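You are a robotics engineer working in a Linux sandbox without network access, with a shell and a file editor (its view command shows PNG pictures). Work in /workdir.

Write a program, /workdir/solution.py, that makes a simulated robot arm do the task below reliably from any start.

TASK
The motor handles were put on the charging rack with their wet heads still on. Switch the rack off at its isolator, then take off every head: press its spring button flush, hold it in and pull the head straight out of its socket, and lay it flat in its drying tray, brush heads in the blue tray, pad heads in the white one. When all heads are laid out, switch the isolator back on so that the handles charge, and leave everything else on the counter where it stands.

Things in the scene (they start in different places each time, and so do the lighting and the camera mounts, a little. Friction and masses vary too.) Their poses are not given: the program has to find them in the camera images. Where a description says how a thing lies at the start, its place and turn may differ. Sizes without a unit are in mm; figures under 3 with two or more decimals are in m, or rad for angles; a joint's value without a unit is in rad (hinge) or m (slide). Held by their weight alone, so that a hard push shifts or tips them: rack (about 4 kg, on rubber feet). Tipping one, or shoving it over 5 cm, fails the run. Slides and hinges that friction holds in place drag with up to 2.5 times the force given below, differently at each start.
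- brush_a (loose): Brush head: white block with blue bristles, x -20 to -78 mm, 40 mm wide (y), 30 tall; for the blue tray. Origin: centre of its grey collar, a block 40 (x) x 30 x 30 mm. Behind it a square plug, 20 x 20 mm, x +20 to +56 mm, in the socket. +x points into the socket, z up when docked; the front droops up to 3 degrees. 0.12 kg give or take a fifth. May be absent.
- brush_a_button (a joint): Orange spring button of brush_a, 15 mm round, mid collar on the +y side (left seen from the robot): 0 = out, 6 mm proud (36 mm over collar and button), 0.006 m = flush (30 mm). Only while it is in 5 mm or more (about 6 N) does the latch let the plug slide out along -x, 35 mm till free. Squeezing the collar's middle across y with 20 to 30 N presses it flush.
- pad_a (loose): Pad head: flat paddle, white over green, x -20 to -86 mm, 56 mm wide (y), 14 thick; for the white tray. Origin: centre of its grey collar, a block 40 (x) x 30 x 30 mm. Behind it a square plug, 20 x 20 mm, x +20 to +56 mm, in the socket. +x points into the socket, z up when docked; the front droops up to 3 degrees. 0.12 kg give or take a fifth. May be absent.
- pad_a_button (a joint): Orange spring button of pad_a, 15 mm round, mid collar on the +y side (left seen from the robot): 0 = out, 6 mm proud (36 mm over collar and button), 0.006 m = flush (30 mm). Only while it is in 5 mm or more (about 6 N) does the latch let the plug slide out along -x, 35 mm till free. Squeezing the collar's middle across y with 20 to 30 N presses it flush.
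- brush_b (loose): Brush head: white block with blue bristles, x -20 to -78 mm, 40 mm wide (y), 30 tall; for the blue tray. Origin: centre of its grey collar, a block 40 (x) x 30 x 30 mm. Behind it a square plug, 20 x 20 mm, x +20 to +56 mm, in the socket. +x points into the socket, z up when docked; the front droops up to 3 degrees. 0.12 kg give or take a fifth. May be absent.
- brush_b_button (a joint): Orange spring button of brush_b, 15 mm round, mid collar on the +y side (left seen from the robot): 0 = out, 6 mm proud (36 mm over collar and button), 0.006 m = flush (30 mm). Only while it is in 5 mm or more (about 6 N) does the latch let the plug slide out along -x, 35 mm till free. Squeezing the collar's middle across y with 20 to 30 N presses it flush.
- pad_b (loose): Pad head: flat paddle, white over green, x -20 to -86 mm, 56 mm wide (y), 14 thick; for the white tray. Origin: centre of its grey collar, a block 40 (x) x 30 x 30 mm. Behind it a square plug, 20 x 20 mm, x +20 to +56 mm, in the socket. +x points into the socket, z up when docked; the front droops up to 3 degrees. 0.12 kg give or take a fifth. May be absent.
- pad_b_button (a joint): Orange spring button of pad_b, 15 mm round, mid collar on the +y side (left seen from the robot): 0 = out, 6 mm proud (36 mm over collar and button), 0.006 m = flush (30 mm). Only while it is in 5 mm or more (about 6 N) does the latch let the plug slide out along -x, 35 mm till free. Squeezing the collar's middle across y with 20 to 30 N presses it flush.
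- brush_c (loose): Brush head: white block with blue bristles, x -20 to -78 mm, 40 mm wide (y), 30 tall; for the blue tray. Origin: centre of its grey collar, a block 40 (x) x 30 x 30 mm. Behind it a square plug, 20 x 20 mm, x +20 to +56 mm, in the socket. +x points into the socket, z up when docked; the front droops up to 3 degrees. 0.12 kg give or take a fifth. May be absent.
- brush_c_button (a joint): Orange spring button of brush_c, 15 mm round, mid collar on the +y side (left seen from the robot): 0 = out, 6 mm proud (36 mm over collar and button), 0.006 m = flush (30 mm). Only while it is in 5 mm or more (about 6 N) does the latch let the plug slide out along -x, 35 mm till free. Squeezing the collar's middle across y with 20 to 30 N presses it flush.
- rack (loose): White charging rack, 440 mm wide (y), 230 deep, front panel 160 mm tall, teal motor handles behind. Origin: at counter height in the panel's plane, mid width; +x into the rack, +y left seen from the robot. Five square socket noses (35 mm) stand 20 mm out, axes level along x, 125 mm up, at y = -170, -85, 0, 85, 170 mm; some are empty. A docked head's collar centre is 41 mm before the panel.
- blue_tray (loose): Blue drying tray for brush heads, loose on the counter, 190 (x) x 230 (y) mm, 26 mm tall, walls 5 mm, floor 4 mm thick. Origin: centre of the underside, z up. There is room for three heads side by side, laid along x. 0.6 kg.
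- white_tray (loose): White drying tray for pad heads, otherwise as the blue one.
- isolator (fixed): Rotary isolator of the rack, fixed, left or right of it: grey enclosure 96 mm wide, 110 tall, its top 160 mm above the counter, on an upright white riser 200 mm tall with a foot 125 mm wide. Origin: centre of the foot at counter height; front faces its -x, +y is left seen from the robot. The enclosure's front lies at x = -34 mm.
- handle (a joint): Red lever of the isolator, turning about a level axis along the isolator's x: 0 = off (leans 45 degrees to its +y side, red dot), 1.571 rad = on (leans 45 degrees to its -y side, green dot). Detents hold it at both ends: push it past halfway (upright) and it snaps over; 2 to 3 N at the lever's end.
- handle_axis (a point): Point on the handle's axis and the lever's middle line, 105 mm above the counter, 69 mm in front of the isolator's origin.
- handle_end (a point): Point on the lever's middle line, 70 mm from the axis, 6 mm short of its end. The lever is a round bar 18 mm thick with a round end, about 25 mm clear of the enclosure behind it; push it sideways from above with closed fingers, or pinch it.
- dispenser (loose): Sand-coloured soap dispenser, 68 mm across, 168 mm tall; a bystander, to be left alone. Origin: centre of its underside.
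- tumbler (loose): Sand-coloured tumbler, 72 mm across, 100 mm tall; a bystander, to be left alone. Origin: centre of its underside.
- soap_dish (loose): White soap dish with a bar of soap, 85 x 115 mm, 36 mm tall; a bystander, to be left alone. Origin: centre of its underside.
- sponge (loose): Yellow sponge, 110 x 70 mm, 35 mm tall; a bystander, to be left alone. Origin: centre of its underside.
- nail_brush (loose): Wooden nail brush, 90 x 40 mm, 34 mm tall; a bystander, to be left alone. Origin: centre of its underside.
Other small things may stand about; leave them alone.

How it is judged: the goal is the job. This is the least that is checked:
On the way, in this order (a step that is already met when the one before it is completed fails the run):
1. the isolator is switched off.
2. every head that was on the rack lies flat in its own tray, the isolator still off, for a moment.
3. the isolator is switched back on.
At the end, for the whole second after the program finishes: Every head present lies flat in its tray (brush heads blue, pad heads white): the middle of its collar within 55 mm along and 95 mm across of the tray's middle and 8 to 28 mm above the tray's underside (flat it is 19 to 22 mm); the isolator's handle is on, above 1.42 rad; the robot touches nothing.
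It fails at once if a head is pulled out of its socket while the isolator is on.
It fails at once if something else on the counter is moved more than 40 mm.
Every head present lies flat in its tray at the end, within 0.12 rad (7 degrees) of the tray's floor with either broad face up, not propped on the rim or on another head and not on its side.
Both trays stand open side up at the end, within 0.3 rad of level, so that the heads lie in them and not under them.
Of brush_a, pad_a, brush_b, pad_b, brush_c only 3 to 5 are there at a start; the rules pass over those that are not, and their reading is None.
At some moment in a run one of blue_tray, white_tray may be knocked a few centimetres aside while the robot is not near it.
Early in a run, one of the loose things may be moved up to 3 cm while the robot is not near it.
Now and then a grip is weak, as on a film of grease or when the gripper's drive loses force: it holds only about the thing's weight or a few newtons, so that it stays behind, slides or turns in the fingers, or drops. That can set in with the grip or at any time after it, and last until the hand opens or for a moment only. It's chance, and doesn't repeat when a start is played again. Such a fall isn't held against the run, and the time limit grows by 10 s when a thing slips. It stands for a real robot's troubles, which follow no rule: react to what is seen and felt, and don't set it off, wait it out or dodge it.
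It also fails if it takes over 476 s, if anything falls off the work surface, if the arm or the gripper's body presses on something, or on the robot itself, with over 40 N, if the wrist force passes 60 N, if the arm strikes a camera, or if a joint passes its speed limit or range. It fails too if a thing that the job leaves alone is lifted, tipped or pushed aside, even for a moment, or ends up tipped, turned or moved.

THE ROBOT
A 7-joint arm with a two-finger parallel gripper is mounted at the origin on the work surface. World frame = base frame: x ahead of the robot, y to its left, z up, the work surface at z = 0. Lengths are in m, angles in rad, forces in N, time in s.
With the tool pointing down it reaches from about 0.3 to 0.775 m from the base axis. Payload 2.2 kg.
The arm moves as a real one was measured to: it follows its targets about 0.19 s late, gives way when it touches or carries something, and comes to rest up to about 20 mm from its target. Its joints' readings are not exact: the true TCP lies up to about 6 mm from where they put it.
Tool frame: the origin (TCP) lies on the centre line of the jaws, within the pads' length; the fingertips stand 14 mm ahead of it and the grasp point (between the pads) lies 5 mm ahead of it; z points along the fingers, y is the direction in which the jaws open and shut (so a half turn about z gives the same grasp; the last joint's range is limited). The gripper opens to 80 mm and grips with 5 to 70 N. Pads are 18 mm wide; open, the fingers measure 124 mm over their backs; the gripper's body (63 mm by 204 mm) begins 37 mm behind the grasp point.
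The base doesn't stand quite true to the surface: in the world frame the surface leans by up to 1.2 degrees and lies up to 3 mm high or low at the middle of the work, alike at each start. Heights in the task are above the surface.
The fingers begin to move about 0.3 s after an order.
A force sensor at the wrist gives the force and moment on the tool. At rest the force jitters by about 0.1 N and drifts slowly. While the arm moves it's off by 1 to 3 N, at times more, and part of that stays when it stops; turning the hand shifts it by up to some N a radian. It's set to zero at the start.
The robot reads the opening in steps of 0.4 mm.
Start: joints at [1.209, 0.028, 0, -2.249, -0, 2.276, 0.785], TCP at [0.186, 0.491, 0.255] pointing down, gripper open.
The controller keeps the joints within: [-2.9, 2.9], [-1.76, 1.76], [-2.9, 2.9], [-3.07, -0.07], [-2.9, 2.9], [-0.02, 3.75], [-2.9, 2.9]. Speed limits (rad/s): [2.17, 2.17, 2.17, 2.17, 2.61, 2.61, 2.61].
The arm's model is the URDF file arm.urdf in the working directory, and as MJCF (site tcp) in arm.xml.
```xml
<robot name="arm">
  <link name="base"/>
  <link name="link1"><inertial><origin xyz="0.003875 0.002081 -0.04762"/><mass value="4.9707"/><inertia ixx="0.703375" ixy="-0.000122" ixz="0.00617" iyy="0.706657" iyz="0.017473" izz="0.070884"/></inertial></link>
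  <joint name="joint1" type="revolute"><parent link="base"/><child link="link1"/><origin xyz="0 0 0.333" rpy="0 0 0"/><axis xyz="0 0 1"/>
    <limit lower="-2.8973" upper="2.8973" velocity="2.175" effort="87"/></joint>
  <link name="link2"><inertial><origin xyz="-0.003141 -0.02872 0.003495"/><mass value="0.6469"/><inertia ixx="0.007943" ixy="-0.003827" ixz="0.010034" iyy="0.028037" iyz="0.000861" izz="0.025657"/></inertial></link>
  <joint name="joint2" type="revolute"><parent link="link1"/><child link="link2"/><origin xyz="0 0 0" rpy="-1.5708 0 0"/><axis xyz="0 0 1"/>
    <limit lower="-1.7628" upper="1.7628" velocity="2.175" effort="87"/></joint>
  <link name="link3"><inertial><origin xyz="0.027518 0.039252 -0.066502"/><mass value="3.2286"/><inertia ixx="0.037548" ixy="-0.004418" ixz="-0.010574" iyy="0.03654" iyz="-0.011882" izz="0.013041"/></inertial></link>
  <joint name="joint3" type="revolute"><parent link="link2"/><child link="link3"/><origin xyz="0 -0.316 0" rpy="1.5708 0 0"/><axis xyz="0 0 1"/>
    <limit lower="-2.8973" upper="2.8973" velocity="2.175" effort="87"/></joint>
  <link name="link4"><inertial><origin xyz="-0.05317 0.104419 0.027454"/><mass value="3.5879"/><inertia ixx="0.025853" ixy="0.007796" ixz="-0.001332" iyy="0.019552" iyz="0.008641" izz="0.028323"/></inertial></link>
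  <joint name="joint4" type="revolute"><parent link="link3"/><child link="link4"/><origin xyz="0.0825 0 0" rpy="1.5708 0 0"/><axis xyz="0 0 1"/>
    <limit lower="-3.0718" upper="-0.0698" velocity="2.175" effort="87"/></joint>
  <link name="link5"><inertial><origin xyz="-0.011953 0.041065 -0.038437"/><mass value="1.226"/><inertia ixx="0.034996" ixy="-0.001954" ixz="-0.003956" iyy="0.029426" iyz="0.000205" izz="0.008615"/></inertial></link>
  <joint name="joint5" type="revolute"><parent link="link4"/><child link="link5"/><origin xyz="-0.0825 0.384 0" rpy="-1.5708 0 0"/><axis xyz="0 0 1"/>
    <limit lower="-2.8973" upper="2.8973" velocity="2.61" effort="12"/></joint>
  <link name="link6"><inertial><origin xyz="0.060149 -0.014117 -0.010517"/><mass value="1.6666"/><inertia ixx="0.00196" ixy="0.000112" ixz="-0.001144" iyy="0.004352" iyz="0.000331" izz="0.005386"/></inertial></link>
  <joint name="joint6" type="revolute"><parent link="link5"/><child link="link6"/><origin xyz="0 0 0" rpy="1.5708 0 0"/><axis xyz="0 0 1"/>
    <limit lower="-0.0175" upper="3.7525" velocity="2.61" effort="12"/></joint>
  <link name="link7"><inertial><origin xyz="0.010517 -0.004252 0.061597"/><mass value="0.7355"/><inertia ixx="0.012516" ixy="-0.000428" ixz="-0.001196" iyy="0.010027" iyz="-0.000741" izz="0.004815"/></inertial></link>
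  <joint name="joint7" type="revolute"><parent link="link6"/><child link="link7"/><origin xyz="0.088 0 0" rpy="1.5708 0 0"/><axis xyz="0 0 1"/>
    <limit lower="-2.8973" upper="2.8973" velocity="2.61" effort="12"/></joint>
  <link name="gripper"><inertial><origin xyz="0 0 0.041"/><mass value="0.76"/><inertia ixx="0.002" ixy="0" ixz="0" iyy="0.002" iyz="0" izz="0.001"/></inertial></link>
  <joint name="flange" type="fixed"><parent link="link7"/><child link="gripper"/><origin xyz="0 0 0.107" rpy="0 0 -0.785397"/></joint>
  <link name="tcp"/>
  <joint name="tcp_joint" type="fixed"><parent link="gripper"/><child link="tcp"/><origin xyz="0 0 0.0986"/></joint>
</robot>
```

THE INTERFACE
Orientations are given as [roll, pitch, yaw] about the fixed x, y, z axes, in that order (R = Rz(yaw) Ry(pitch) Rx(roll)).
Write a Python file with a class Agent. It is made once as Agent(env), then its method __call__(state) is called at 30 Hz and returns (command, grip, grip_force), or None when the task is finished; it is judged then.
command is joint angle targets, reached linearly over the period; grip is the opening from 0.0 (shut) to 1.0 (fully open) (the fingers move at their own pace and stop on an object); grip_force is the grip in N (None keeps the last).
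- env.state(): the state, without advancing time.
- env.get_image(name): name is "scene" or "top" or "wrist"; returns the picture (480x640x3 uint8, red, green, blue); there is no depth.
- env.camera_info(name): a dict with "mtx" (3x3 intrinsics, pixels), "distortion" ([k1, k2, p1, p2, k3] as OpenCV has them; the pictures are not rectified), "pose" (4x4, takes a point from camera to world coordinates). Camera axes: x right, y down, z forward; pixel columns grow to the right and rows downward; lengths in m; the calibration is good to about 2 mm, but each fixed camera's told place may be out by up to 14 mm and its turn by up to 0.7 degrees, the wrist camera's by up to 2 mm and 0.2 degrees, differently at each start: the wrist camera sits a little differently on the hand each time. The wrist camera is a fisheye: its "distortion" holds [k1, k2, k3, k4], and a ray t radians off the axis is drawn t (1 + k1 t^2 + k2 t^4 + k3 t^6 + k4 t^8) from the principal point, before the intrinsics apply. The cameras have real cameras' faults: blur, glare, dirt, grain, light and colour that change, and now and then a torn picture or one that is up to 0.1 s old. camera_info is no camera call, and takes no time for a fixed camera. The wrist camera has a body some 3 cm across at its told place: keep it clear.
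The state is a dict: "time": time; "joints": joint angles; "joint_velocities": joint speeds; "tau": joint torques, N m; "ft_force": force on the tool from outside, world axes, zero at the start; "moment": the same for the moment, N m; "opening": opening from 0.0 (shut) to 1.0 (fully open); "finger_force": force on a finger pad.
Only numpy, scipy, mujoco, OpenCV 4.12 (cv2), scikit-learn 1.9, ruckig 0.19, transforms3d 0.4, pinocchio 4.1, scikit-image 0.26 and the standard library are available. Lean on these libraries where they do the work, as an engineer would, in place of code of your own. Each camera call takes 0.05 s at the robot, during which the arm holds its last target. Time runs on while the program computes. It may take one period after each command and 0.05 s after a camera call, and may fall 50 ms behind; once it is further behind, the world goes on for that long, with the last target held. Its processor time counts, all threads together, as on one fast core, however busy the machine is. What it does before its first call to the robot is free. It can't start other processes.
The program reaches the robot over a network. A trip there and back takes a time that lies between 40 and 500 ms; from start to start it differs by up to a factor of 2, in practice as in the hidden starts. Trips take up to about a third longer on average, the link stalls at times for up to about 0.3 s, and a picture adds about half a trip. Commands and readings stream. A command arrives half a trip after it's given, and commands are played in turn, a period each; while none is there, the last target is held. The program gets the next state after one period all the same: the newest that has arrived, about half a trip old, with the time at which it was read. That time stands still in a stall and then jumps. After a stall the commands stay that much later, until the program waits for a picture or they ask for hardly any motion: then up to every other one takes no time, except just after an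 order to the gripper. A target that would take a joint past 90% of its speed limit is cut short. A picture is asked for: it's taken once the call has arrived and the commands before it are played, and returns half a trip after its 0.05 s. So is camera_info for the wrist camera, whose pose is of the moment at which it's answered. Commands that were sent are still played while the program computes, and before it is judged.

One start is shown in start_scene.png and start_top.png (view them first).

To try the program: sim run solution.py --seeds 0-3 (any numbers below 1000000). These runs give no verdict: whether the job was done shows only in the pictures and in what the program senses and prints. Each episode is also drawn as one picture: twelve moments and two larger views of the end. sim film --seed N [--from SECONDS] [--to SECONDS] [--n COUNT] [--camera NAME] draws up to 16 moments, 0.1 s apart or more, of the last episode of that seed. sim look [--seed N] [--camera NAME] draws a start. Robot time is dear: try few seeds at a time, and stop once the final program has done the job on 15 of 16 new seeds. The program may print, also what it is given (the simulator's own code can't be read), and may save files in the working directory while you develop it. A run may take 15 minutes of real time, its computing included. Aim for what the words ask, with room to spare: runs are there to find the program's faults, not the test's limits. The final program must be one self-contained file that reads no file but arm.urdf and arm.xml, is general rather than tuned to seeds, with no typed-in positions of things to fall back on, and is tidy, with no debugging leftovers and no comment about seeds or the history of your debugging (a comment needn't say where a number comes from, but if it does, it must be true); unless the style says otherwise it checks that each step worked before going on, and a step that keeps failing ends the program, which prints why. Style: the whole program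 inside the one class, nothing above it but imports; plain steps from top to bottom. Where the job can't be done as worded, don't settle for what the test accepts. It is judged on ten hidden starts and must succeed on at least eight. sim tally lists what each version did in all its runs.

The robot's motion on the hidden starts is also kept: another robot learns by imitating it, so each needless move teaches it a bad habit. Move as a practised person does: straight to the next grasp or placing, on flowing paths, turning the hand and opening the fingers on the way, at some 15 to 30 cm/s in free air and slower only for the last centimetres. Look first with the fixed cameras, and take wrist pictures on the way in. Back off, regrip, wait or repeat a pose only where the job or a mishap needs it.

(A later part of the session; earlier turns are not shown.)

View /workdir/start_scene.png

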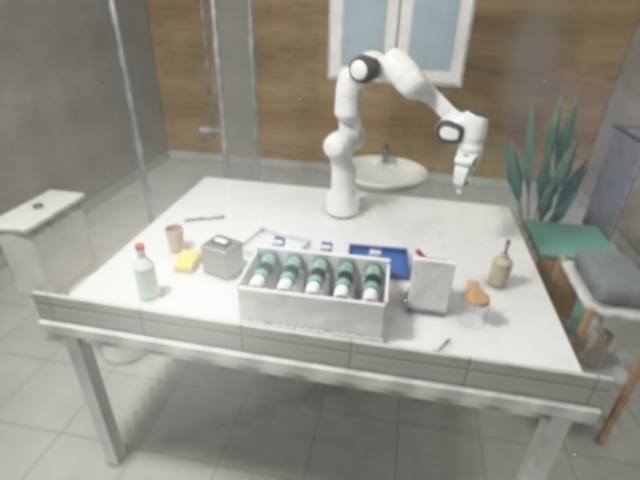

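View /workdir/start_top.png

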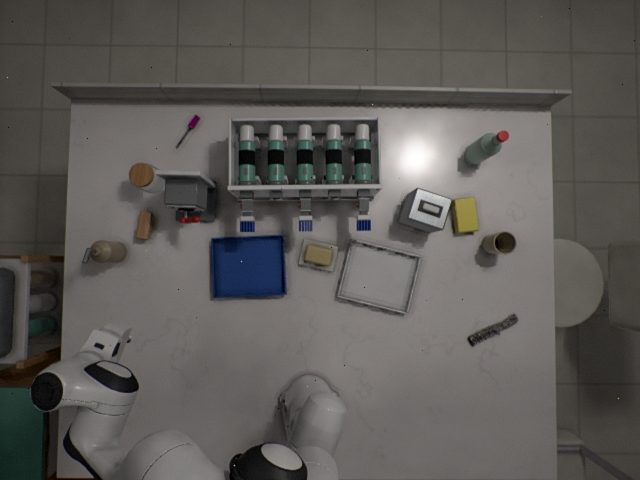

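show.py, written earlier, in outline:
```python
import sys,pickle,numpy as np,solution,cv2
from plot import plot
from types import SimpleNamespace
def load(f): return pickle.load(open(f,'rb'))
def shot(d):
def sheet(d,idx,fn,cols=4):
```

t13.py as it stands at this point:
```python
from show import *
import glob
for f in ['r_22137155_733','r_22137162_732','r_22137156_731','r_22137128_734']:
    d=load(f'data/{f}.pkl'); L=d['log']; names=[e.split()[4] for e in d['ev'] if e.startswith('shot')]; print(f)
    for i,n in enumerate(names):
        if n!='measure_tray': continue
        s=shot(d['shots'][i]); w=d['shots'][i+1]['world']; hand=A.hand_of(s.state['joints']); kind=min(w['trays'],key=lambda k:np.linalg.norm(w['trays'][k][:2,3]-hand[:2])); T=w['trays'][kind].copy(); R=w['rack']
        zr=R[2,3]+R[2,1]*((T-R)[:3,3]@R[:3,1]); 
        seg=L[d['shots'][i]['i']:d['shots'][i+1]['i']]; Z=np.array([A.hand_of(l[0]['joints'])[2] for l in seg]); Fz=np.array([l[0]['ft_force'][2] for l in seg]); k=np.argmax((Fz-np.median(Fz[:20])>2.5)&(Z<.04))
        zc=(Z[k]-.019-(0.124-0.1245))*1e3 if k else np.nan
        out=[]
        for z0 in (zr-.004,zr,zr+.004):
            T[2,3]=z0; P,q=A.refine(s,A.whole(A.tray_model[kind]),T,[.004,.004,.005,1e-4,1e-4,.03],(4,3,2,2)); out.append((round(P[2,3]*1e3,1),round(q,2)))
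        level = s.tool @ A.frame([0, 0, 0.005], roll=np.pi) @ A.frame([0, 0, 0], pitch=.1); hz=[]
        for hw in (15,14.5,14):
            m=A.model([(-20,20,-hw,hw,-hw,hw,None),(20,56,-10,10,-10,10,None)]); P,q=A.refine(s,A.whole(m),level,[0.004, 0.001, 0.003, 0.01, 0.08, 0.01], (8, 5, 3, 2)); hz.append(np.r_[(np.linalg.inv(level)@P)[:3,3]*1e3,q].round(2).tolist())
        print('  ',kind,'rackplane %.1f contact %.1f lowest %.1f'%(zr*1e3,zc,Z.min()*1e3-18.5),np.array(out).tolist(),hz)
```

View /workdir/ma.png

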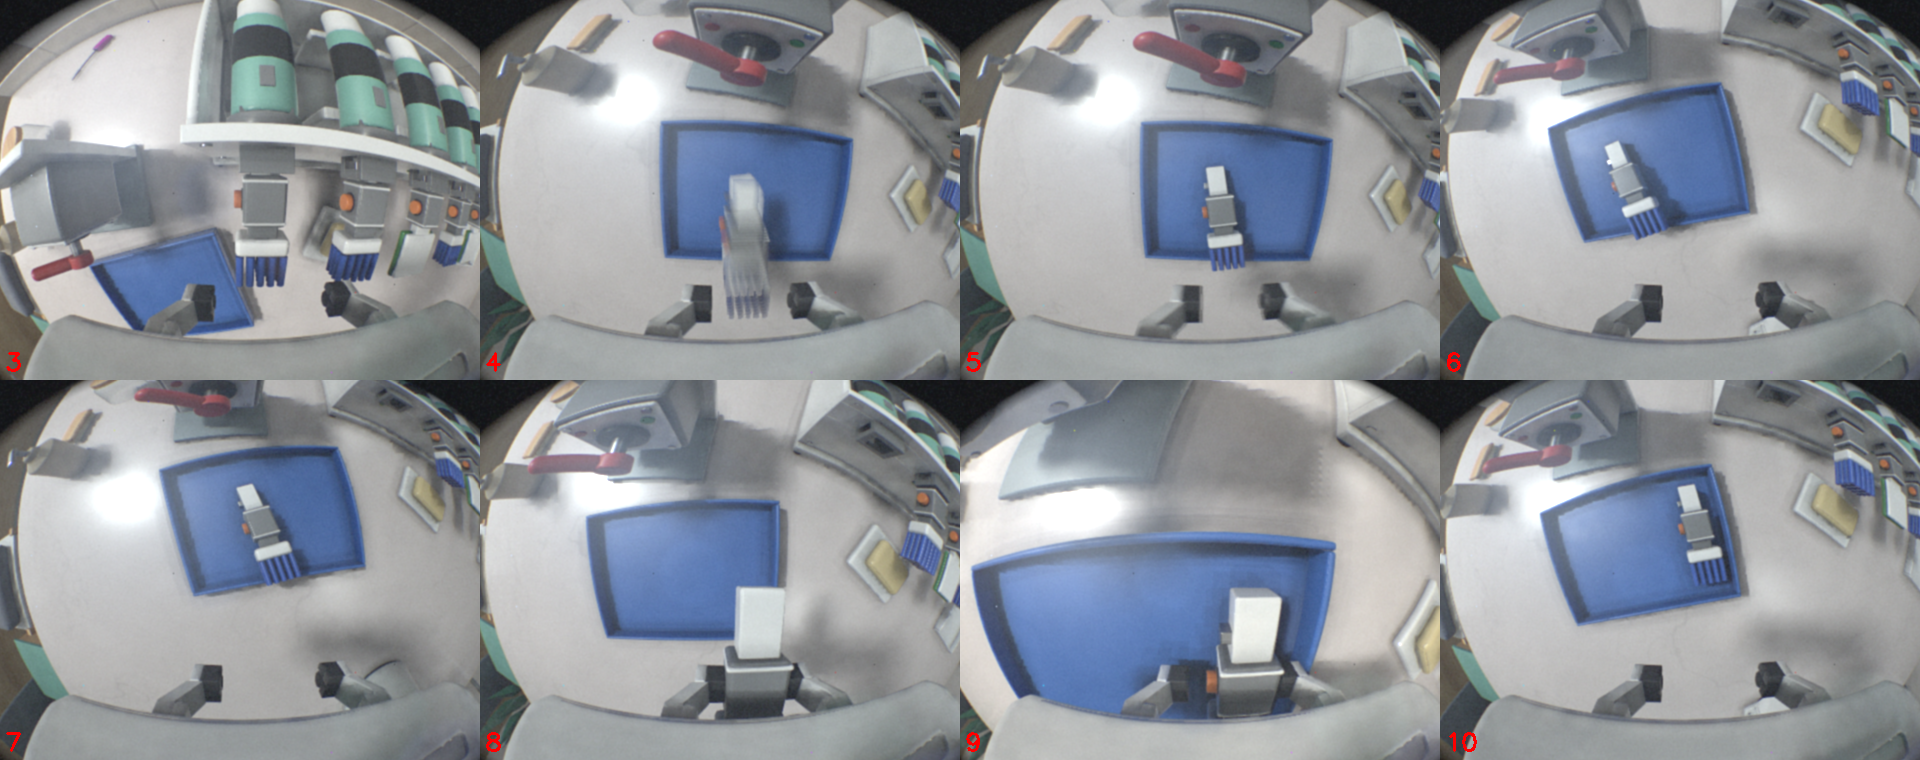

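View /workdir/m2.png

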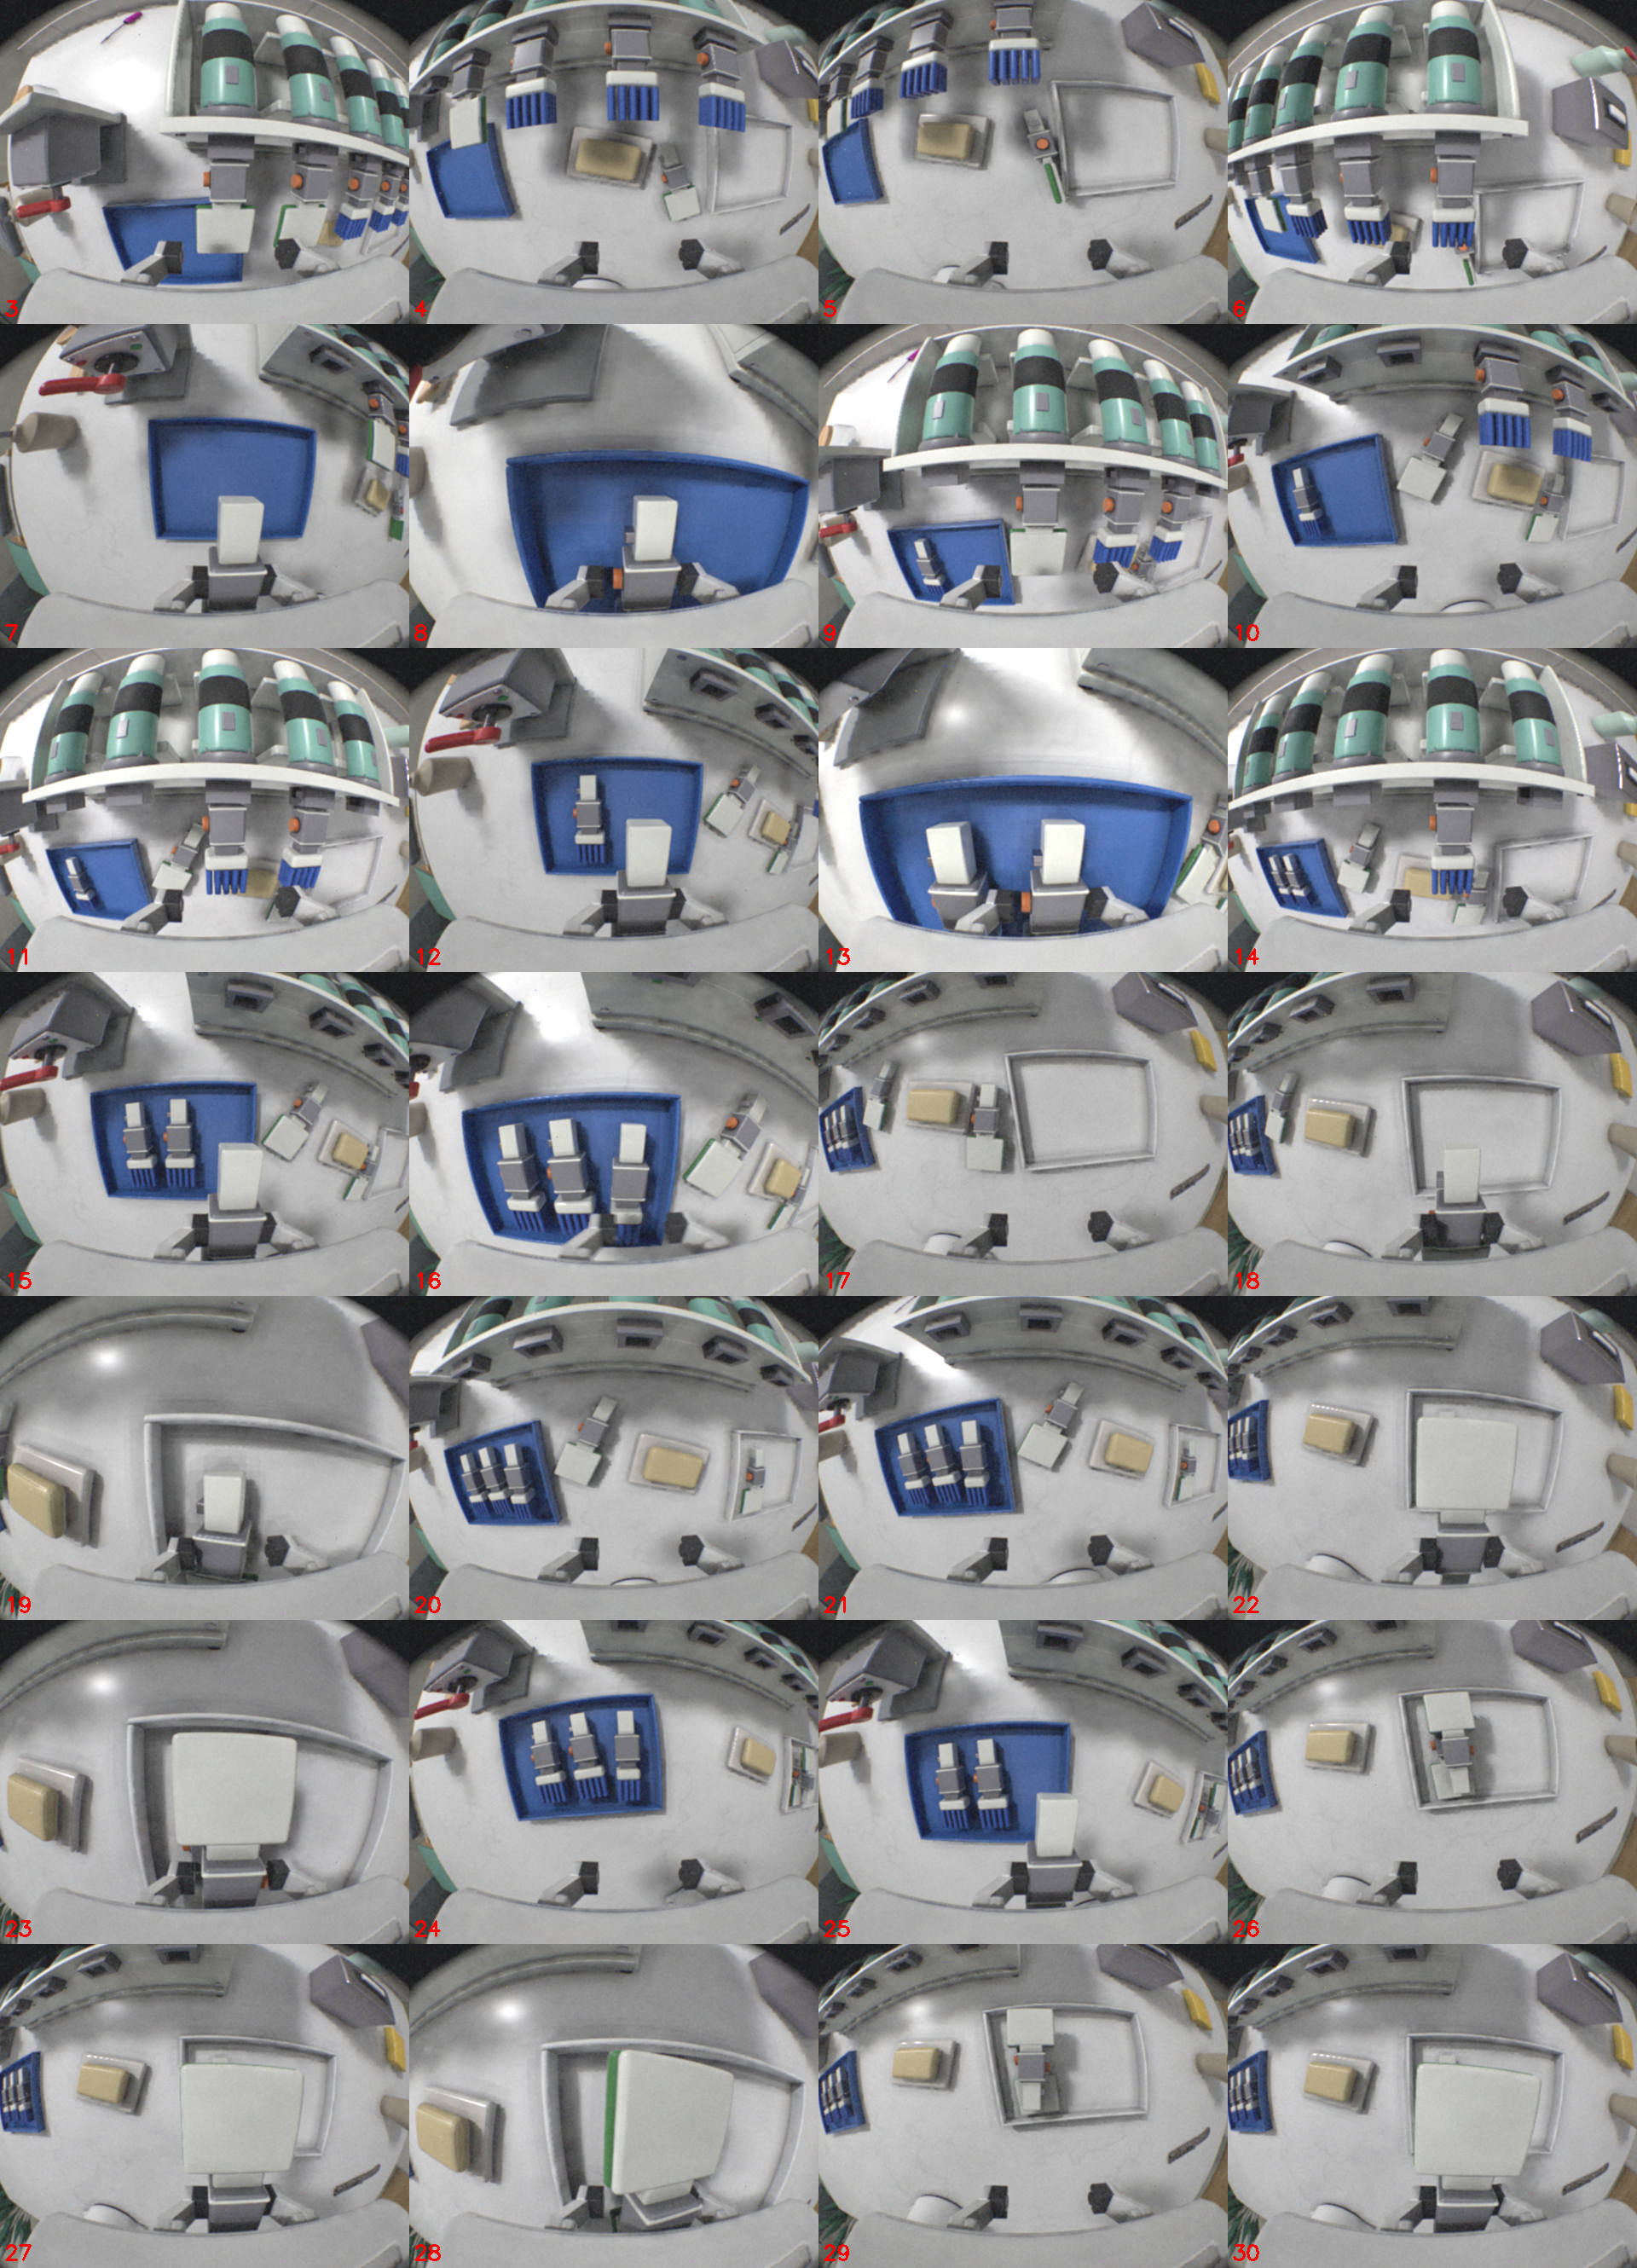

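```bash
cd /workdir; cat > t14.py <<'E'
from show import *
ims=[]
for f,idx in (('r_22183704_676',(4,6,7,8,10,14)),('r_22183701_677',(7,15,24,17,18,26,35)),('r_22137162_732',(5,8,14)),('r_22137128_734',(4,7,13)),('r_22137155_733',(4,))):
    d=load(f'data/{f}.pkl')
    for i in idx:
        s=shot(d['shots'][i]); w=d['shots'][i+1]['world']; hand=A.hand_of(s.state['joints']); kind=min(w['trays'],key=lambda k:np.linalg.norm(w['trays'][k][:2,3]-hand[:2])); T=w['trays'][kind]
        g=np.stack(np.meshgrid(np.arange(.13,-.13,-.0007),np.arange(.14,-.14,-.0007),.026,indexing='ij'),-1)[:,:,0]
        im=np.clip(A.sample(s,A.project(s,A.apply(T,g.reshape(-1,3))).reshape(*g.shape[:2],2))[...,::-1]*200,0,255).astype('uint8').copy()
        for x in (95,-95):
            for y in np.arange(-115,116,23): cv2.circle(im,(int((140-y)/.7),int((130-x)/.7)),1,(0,0,255),-1)
        for y in (115,-115):
            for x in np.arange(-95,96,19): cv2.circle(im,(int((140-y)/.7),int((130-x)/.7)),1,(0,0,255),-1)
        ims.append(im)
cv2.imwrite('m.png',np.vstack([np.hstack(ims[i:i+5]) for i in range(0,20,5)]))
d=load('data/r_22183704_676.pkl')
print([(round(l[0]['time'],1),round(l[0]['opening']*80,1),round(l[0]['finger_force']),round(l[0]['ft_force'][2]),round(A.hand_of(l[0]['joints'])[2]*1e3)) for l in d['log'][d['shots'][14]['i']:d['shots'][15]['i']:8]])
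E
python t14.py | sed 's/np.float64//g'
```

View /workdir/m.png

```text
[(56.5, 53.9, 0, 0, 191), (58.2, 53.9, 0, 0, 191), (58.5, 53.9, 0, 0, 191), (58.8, 53.9, 0, 0, 187), (59.0, 53.9, 0, 1, 171), (59.3, 53.9, 0, 1, 132), (59.6, 53.9, 0, 0, 88), (59.8, 53.9, 0, 0, 52), (60.1, 53.9, 0, 0, 35), (60.4, 53.9, 0, 1, 25), (60.6, 43.2, 3, 3, 24), (60.9, 34.8, 30, 1, 24), (61.2, 34.8, 30, 1, 24), (61.4, 34.8, 30, 1, 24), (61.7, 34.8, 30, 1, 24), (62.0, 43.6, 0, 0, 24), (62.2, 45.9, 1, 0, 23), (62.5, 45.9, 1, 1, 23), (62.8, 35.2, 14, 3, 23), (63.0, 34.8, 30, 3, 23), (63.3, 34.8, 30, 3, 23), (63.6, 34.8, 30, 3, 23), (63.8, 34.8, 30, 4, 23), (64.1, 52.0, 0, 0, 23), (64.4, 62.0, 0, 0, 23), (64.6, 62.0, 0, 0, 23), (64.9, 62.0, 0, -1, 37), (65.2, 62.0, 0, 0, 79), (65.4, 62.0, 0, 0, 122), (65.7, 62.0, 0, 0, 162), (66.0, 54.3, 0, 0, 185)]
```

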